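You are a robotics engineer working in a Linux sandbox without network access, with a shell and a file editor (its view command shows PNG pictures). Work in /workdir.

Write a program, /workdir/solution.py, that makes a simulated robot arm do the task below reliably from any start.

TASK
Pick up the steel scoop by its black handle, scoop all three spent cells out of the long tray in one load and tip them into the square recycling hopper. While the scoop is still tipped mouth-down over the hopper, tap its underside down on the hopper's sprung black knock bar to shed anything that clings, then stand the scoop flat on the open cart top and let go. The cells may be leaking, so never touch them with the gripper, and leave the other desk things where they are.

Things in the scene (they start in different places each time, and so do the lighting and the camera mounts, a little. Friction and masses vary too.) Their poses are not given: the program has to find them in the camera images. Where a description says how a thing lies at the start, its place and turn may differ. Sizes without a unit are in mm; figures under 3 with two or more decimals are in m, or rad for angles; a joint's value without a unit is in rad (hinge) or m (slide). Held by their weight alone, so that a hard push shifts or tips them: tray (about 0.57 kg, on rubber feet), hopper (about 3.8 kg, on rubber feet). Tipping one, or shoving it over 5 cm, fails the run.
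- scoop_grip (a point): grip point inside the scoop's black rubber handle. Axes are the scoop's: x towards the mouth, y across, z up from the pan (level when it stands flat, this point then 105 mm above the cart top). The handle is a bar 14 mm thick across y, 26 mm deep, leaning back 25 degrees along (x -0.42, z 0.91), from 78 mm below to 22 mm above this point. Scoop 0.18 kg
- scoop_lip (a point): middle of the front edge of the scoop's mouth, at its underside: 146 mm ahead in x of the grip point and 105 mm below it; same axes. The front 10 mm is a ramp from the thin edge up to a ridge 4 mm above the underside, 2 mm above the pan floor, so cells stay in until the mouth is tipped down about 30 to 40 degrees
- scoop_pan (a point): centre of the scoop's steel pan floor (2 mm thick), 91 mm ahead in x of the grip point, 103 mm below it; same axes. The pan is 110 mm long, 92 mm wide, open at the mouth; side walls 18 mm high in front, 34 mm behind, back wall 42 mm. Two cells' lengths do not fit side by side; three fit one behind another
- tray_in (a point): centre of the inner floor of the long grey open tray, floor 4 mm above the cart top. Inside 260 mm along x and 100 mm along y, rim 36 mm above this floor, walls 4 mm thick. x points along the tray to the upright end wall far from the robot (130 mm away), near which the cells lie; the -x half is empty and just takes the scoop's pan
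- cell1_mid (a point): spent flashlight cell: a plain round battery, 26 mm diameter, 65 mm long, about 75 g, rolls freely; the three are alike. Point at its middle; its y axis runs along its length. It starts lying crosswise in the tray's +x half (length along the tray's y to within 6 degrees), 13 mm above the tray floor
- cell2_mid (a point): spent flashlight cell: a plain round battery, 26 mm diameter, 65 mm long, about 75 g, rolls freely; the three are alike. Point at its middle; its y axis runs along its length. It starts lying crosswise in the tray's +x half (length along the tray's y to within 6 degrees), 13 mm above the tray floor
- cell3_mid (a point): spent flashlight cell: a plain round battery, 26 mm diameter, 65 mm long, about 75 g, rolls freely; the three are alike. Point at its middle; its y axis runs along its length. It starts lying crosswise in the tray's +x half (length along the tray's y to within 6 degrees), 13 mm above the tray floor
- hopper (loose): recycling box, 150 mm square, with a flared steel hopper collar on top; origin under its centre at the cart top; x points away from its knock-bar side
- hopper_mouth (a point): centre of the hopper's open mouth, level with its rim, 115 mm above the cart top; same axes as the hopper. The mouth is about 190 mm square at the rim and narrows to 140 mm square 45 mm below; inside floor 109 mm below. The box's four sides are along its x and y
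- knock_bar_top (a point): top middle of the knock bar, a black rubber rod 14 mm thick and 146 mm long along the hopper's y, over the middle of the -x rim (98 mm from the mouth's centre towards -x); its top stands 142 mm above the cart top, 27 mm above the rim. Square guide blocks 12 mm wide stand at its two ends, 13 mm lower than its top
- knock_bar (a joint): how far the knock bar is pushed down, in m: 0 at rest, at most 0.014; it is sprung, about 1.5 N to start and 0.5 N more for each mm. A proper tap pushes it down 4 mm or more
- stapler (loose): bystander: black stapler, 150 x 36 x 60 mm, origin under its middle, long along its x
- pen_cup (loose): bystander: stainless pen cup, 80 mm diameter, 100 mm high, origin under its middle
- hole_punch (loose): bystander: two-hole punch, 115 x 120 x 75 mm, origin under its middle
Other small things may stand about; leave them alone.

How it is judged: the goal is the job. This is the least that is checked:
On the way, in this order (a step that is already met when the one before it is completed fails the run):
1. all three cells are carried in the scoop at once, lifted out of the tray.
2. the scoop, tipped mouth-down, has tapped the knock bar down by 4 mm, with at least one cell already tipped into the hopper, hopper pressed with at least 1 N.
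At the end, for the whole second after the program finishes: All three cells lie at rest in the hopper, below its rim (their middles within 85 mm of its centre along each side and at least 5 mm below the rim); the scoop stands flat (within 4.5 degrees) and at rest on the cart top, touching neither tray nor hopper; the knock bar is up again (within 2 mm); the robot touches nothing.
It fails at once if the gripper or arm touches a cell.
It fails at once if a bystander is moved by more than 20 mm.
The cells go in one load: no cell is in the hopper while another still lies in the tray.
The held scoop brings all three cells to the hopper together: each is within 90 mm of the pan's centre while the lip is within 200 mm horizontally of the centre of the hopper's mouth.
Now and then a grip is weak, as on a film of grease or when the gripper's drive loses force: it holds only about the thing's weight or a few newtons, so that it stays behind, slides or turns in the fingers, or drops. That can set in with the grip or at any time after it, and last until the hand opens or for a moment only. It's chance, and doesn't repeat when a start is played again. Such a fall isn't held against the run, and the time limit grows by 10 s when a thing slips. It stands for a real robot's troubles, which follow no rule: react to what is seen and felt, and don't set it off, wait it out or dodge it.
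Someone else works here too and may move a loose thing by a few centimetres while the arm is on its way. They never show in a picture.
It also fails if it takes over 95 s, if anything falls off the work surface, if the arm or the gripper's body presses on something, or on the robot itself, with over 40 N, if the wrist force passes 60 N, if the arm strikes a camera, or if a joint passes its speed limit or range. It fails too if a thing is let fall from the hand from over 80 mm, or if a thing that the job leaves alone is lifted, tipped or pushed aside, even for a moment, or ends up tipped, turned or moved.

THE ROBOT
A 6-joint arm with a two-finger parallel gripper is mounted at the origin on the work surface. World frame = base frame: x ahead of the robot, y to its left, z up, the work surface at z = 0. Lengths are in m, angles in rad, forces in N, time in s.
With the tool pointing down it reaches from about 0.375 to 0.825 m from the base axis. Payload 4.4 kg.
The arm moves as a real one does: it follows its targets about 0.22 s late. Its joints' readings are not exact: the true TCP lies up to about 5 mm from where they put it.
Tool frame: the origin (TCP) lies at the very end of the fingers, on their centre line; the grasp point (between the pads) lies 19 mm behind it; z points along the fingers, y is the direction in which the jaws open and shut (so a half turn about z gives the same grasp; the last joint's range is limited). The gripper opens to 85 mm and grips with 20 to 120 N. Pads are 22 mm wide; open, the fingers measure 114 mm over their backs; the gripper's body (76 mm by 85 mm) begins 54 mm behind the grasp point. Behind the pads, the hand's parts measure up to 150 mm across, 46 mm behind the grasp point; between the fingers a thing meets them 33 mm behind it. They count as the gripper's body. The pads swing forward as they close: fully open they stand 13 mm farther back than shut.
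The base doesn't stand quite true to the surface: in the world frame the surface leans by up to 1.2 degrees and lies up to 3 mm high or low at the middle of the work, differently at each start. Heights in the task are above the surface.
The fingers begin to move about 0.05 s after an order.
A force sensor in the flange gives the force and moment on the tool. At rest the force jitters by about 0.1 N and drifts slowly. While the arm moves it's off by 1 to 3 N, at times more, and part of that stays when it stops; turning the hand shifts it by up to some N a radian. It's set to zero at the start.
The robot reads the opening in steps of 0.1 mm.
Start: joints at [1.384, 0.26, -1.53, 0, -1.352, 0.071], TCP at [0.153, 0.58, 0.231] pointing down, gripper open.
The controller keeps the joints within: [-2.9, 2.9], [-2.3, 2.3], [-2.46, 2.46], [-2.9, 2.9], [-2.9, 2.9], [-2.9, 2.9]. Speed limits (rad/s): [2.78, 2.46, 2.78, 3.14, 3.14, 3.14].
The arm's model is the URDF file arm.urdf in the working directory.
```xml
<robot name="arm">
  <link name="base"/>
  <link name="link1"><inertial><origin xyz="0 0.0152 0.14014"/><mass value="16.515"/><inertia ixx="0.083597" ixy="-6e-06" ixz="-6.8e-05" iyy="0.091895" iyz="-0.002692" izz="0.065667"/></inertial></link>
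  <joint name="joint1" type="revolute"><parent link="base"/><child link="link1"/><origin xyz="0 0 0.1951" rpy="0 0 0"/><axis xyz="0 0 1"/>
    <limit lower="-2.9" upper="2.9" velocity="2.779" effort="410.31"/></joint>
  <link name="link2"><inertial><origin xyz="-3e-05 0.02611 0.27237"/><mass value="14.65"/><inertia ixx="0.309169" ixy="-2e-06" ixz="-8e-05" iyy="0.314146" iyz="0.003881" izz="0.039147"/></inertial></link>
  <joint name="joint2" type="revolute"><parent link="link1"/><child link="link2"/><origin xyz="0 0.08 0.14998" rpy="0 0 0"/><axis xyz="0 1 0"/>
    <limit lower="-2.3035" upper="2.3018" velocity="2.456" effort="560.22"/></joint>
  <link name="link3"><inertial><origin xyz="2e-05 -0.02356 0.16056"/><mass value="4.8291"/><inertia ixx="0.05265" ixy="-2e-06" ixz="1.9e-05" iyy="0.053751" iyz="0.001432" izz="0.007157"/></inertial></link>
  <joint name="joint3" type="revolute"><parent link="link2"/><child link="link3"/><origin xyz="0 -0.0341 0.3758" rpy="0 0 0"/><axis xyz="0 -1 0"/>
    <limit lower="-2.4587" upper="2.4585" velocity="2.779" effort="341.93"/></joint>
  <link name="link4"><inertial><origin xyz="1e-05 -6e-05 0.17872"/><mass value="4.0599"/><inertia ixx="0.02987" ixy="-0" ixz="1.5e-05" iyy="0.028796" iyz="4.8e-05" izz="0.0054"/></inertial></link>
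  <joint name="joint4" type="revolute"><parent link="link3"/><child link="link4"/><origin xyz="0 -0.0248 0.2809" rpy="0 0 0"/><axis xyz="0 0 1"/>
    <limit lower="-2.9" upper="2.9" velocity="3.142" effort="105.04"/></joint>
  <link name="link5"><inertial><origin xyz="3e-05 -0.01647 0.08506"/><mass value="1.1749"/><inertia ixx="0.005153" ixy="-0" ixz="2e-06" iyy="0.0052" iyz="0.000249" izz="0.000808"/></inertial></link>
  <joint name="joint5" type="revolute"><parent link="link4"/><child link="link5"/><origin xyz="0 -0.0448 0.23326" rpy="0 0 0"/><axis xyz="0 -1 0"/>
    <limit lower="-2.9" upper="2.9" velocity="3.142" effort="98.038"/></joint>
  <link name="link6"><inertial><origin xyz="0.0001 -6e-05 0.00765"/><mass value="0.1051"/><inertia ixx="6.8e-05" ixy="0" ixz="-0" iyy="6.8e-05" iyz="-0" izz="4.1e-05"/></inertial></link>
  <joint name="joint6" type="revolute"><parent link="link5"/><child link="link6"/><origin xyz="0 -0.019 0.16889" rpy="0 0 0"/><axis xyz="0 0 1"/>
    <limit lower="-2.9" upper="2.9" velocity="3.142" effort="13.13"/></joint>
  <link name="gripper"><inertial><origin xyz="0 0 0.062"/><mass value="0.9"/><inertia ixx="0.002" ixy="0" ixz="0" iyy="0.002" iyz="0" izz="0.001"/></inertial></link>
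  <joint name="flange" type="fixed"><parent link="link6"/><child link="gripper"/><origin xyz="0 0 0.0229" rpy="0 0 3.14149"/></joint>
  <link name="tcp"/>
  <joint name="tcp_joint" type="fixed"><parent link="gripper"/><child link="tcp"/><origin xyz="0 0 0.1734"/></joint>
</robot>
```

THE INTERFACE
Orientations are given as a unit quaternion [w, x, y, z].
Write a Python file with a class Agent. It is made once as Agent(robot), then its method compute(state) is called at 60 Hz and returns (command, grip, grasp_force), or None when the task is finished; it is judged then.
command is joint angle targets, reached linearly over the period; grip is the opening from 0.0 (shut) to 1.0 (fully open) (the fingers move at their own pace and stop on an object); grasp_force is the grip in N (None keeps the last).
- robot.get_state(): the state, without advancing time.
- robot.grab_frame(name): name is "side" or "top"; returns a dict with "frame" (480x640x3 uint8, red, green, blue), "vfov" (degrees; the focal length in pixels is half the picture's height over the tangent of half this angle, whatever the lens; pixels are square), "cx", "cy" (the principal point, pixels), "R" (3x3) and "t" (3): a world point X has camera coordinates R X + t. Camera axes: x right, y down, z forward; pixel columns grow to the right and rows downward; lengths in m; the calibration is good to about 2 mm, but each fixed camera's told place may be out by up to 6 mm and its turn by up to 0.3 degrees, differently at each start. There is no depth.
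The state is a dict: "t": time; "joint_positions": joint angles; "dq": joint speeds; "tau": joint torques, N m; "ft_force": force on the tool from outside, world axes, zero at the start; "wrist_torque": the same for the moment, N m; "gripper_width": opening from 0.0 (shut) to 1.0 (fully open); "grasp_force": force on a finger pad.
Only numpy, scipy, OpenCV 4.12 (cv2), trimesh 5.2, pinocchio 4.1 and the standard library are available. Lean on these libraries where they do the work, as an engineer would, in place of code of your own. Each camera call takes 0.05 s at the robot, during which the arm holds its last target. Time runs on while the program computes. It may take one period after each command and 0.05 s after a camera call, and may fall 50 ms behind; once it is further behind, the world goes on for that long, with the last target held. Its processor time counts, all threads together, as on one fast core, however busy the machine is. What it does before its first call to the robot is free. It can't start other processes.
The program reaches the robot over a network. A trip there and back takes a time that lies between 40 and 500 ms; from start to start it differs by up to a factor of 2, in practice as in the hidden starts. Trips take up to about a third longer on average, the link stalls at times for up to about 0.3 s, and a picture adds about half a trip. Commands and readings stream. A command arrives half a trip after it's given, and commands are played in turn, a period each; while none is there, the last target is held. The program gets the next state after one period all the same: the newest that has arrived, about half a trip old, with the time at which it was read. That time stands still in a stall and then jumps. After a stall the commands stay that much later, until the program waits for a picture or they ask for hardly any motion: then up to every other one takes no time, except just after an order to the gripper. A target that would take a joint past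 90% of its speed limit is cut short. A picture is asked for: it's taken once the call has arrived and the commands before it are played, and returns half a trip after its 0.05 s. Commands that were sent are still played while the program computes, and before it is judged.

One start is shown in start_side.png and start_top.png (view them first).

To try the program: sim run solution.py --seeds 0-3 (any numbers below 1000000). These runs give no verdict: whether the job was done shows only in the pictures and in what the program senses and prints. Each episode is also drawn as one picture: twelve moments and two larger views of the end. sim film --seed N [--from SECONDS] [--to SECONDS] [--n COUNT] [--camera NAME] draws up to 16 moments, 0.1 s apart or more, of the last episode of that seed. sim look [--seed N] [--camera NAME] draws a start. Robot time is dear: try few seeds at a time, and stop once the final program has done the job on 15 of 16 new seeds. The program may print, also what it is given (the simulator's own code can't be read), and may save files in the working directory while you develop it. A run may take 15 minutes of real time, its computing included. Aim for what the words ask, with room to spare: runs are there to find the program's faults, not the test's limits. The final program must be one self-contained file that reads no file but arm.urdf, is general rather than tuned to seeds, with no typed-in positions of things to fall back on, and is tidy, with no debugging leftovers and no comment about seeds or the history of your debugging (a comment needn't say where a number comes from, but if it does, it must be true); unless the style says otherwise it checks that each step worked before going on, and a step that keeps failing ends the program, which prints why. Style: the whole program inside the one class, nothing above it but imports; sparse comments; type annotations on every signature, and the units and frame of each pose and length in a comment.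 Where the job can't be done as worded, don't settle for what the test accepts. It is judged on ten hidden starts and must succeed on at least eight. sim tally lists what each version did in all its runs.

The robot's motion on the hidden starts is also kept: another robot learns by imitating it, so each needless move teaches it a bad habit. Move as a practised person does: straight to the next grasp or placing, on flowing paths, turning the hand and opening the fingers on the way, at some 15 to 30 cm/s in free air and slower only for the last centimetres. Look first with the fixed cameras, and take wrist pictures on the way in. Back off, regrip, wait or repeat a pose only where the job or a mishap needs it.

View /workdir/start_side.png

View /workdir/start_top.png

```bash
cd /workdir; ls -la; sim --help; sim run --help; sim look --help; sim film --help; cat arm.urdf | head -50; nproc; python3 --version
```

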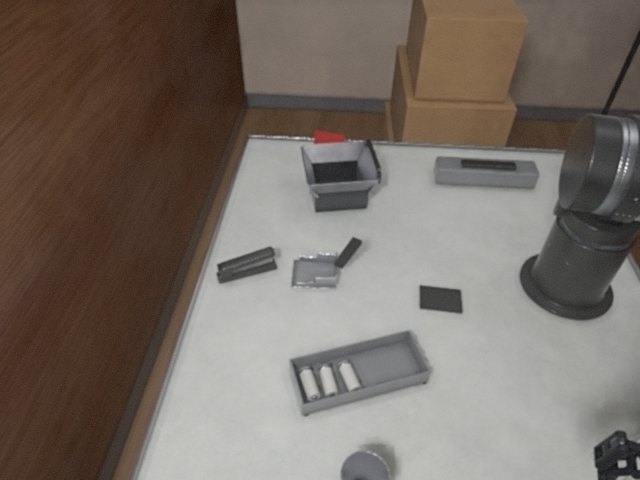

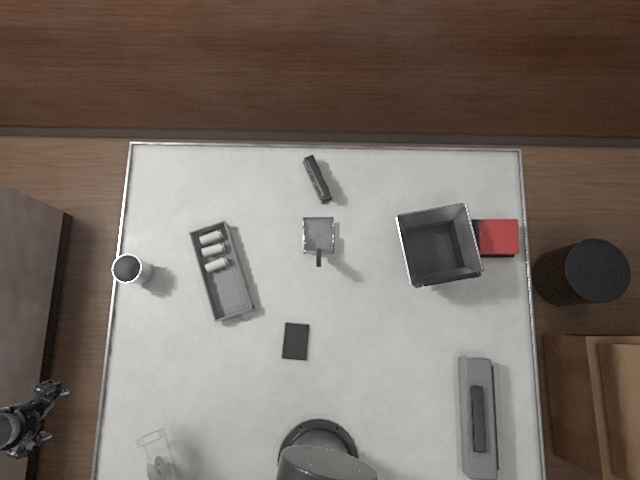

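```text
total 732
drwxr-xr-x  3 agent agent   4096 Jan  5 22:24 .
drwxr-xr-x 23 root  root    4096 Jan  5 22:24 ..
-rw-r--r--  1 agent agent   3039 Jan  1  1970 arm.urdf
drwxr-xr-x  2 agent agent   4096 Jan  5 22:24 pics
-rw-r--r--  1 agent agent 368387 Jan  1  1970 start_side.png
-rw-r--r--  1 agent agent 362176 Jan  1  1970 start_top.png
usage: sim [-h] {run,look,film,tally} ...

positional arguments:
  {run,look,film,tally}

options:
  -h, --help            show this help message and exit
usage: sim run [-h] [--seeds SEEDS] [--film] program

positional arguments:
  program

options:
  -h, --help     show this help message and exit
  --seeds SEEDS
  --film
usage: sim look [-h] [--seed SEED] [--camera CAMERA]

options:
  -h, --help       show this help message and exit
  --seed SEED
  --camera CAMERA
usage: sim film [-h] [--seed SEED] [--from START] [--to STOP] [--n N]
                [--camera CAMERA]

options:
  -h, --help       show this help message and exit
  --seed SEED
  --from START
  --to STOP
  --n N
  --camera CAMERA
<robot name="arm">
  <link name="base"/>
  <link name="link1"><inertial><origin xyz="0 0.0152 0.14014"/><mass value="16.515"/><inertia ixx="0.083597" ixy="-6e-06" ixz="-6.8e-05" iyy="0.091895" iyz="-0.002692" izz="0.065667"/></inertial></link>
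  <joint name="joint1" type="revolute"><parent link="base"/><child link="link1"/><origin xyz="0 0 0.1951" rpy="0 0 0"/><axis xyz="0 0 1"/>
    <limit lower="-2.9" upper="2.9" velocity="2.779" effort="410.31"/></joint>
  <link name="link2"><inertial><origin xyz="-3e-05 0.02611 0.27237"/><mass value="14.65"/><inertia ixx="0.309169" ixy="-2e-06" ixz="-8e-05" iyy="0.314146" iyz="0.003881" izz="0.039147"/></inertial></link>
  <joint name="joint2" type="revolute"><parent link="link1"/><child link="link2"/><origin xyz="0 0.08 0.14998" rpy="0 0 0"/><axis xyz="0 1 0"/>
    <limit lower="-2.3035" upper="2.3018" velocity="2.456" effort="560.22"/></joint>
  <link name="link3"><inertial><origin xyz="2e-05 -0.02356 0.16056"/><mass value="4.8291"/><inertia ixx="0.05265" ixy="-2e-06" ixz="1.9e-05" iyy="0.053751" iyz="0.001432" izz="0.007157"/></inertial></link>
  <joint name="joint3" type="revolute"><parent link="link2"/><child link="link3"/><origin xyz="0 -0.0341 0.3758" rpy="0 0 0"/><axis xyz="0 -1 0"/>
    <limit lower="-2.4587" upper="2.4585" velocity="2.779" effort="341.93"/></joint>
  <link name="link4"><inertial><origin xyz="1e-05 -6e-05 0.17872"/><mass value="4.0599"/><inertia ixx="0.02987" ixy="-0" ixz="1.5e-05" iyy="0.028796" iyz="4.8e-05" izz="0.0054"/></inertial></link>
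  <joint name="joint4" type="revolute"><parent link="link3"/><child link="link4"/><origin xyz="0 -0.0248 0.2809" rpy="0 0 0"/><axis xyz="0 0 1"/>
    <limit lower="-2.9" upper="2.9" velocity="3.142" effort="105.04"/></joint>
  <link name="link5"><inertial><origin xyz="3e-05 -0.01647 0.08506"/><mass value="1.1749"/><inertia ixx="0.005153" ixy="-0" ixz="2e-06" iyy="0.0052" iyz="0.000249" izz="0.000808"/></inertial></link>
  <joint name="joint5" type="revolute"><parent link="link4"/><child link="link5"/><origin xyz="0 -0.0448 0.23326" rpy="0 0 0"/><axis xyz="0 -1 0"/>
    <limit lower="-2.9" upper="2.9" velocity="3.142" effort="98.038"/></joint>
  <link name="link6"><inertial><origin xyz="0.0001 -6e-05 0.00765"/><mass value="0.1051"/><inertia ixx="6.8e-05" ixy="0" ixz="-0" iyy="6.8e-05" iyz="-0" izz="4.1e-05"/></inertial></link>
  <joint name="joint6" type="revolute"><parent link="link5"/><child link="link6"/><origin xyz="0 -0.019 0.16889" rpy="0 0 0"/><axis xyz="0 0 1"/>
    <limit lower="-2.9" upper="2.9" velocity="3.142" effort="13.13"/></joint>
  <link name="gripper"><inertial><origin xyz="0 0 0.062"/><mass value="0.9"/><inertia ixx="0.002" ixy="0" ixz="0" iyy="0.002" iyz="0" izz="0.001"/></inertial></link>
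  <joint name="flange" type="fixed"><parent link="link6"/><child link="gripper"/><origin xyz="0 0 0.0229" rpy="0 0 3.14149"/></joint>
  <link name="tcp"/>
  <joint name="tcp_joint" type="fixed"><parent link="gripper"/><child link="tcp"/><origin xyz="0 0 0.1734"/></joint>
</robot>4
Python 3.13.15
```

```bash
cd /workdir; for s in 0 1 2; do sim look --seed $s; done; ls pics; sim tally; python3 -c "import matplotlib; print(matplotlib.__version__)"; pip list 2>/dev/null
```

```text
picture: /workdir/pics/look_1.png
picture: /workdir/pics/look_2.png
picture: /workdir/pics/look_3.png
look_1.png
look_2.png
look_3.png
no runs yet
Traceback (most recent call last):
  File "<string>", line 1, in <module>
    import matplotlib; print(matplotlib.__version__)
    ^^^^^^^^^^^^^^^^^
ModuleNotFoundError: No module named 'matplotlib'
```

View /workdir/pics/look_1.png

View /workdir/pics/look_2.png

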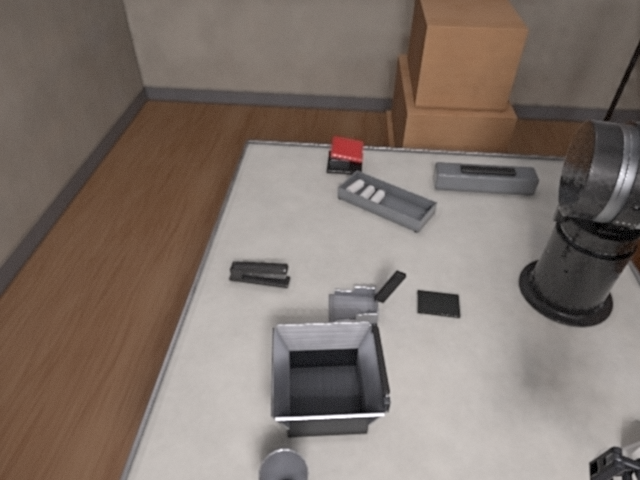

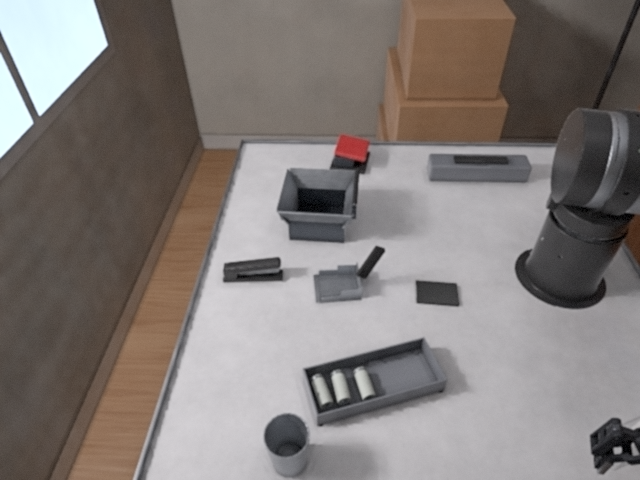

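```bash
cd /workdir; mkdir -p dev data; cat > dev/grab.py <<'E'
import numpy as np, pickle, time, os
class Agent:
    def __init__(s, robot):
        s.r=robot
    def compute(s, st):
        out={}
        t0=s.r.get_state()['t']
        for n in ('top','side'):
            out[n]=s.r.grab_frame(n); print(n, s.r.get_state()['t'])
        out['st']=st
        f='data/f_%d.pkl'%time.time_ns()
        pickle.dump(out,open(f,'wb')); print(f)
        return None
E
time sim run dev/grab.py --seeds 0-11; ls data
```

```text
seed 0: ran (1.61 s)
  peaks (forces smoothed over 0.04 s; joint_speed as a share of its limit): {'wrist_N': 0.03, 'joint_speed': 0.0}
  printed:
    top 0.125
    side 0.2667
    data/f_1799188012393737987.pkl
seed 1: ran (1.58 s)
  peaks (forces smoothed over 0.04 s; joint_speed as a share of its limit): {'wrist_N': 0.03, 'joint_speed': 0.0}
  printed:
    top 0.1083
    side 0.2583
    data/f_1799188012390609785.pkl
seed 2: ran (1.54 s)
  peaks (forces smoothed over 0.04 s; joint_speed as a share of its limit): {'wrist_N': 0.03, 'joint_speed': 0.0}
  printed:
    top 0.1
    side 0.2167
    data/f_1799188012373052032.pkl
seed 3: ran (1.54 s)
  peaks (forces smoothed over 0.04 s; joint_speed as a share of its limit): {'wrist_N': 0.04, 'joint_speed': 0.0}
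  printed:
    top 0.0917
    side 0.2167
    data/f_1799188012819081051.pkl
seed 4: ran (1.62 s)
  peaks (forces smoothed over 0.04 s; joint_speed as a share of its limit): {'wrist_N': 0.03, 'joint_speed': 0.0}
  printed:
    top 0.125
    side 0.2833
    data/f_1799188014946736873.pkl
seed 5: ran (1.83 s)
  peaks (forces smoothed over 0.04 s; joint_speed as a share of its limit): {'wrist_N': 0.04, 'joint_speed': 0.0}
  printed:
    top 0.1167
    side 0.4833
    data/f_1799188015317330868.pkl
seed 6: ran (1.59 s)
  peaks (forces smoothed over 0.04 s; joint_speed as a share of its limit): {'wrist_N': 0.02, 'joint_speed': 0.0}
  printed:
    top 0.1167
    side 0.2583
    data/f_1799188015279659181.pkl
seed 7: ran (1.54 s)
  peaks (forces smoothed over 0.04 s; joint_speed as a share of its limit): {'wrist_N': 0.03, 'joint_speed': 0.0}
  printed:
    top 0.0917
    side 0.2167
    data/f_1799188015586770811.pkl
seed 8: ran (1.62 s)
  peaks (forces smoothed over 0.04 s; joint_speed as a share of its limit): {'wrist_N': 0.02, 'joint_speed': 0.0}
  printed:
    top 0.1333
    side 0.2833
    data/f_1799188017601592852.pkl
seed 9: ran (1.62 s)
  peaks (forces smoothed over 0.04 s; joint_speed as a share of its limit): {'wrist_N': 0.04, 'joint_speed': 0.0}
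  printed:
    top 0.125
    side 0.2917
    data/f_1799188018035565553.pkl
seed 10: ran (1.66 s)
  peaks (forces smoothed over 0.04 s; joint_speed as a share of its limit): {'wrist_N': 0.03, 'joint_speed': 0.0}
  printed:
    top 0.1333
    side 0.3167
    data/f_1799188018067230265.pkl
seed 11: ran (1.63 s)
  peaks (forces smoothed over 0.04 s; joint_speed as a share of its limit): {'wrist_N': 0.03, 'joint_speed': 0.0}
  printed:
    top 0.1333
    side 0.3
    data/f_1799188018371983043.pkl
12 run
f_1799188012373052032.pkl
f_1799188012390609785.pkl
f_1799188012393737987.pkl
f_1799188012819081051.pkl
f_1799188014946736873.pkl
f_1799188015279659181.pkl
f_1799188015317330868.pkl
f_1799188015586770811.pkl
f_1799188017601592852.pkl
f_1799188018035565553.pkl
f_1799188018067230265.pkl
f_1799188018371983043.pkl

real	0m8.361s
user	0m0.024s
sys	0m0.004s
```

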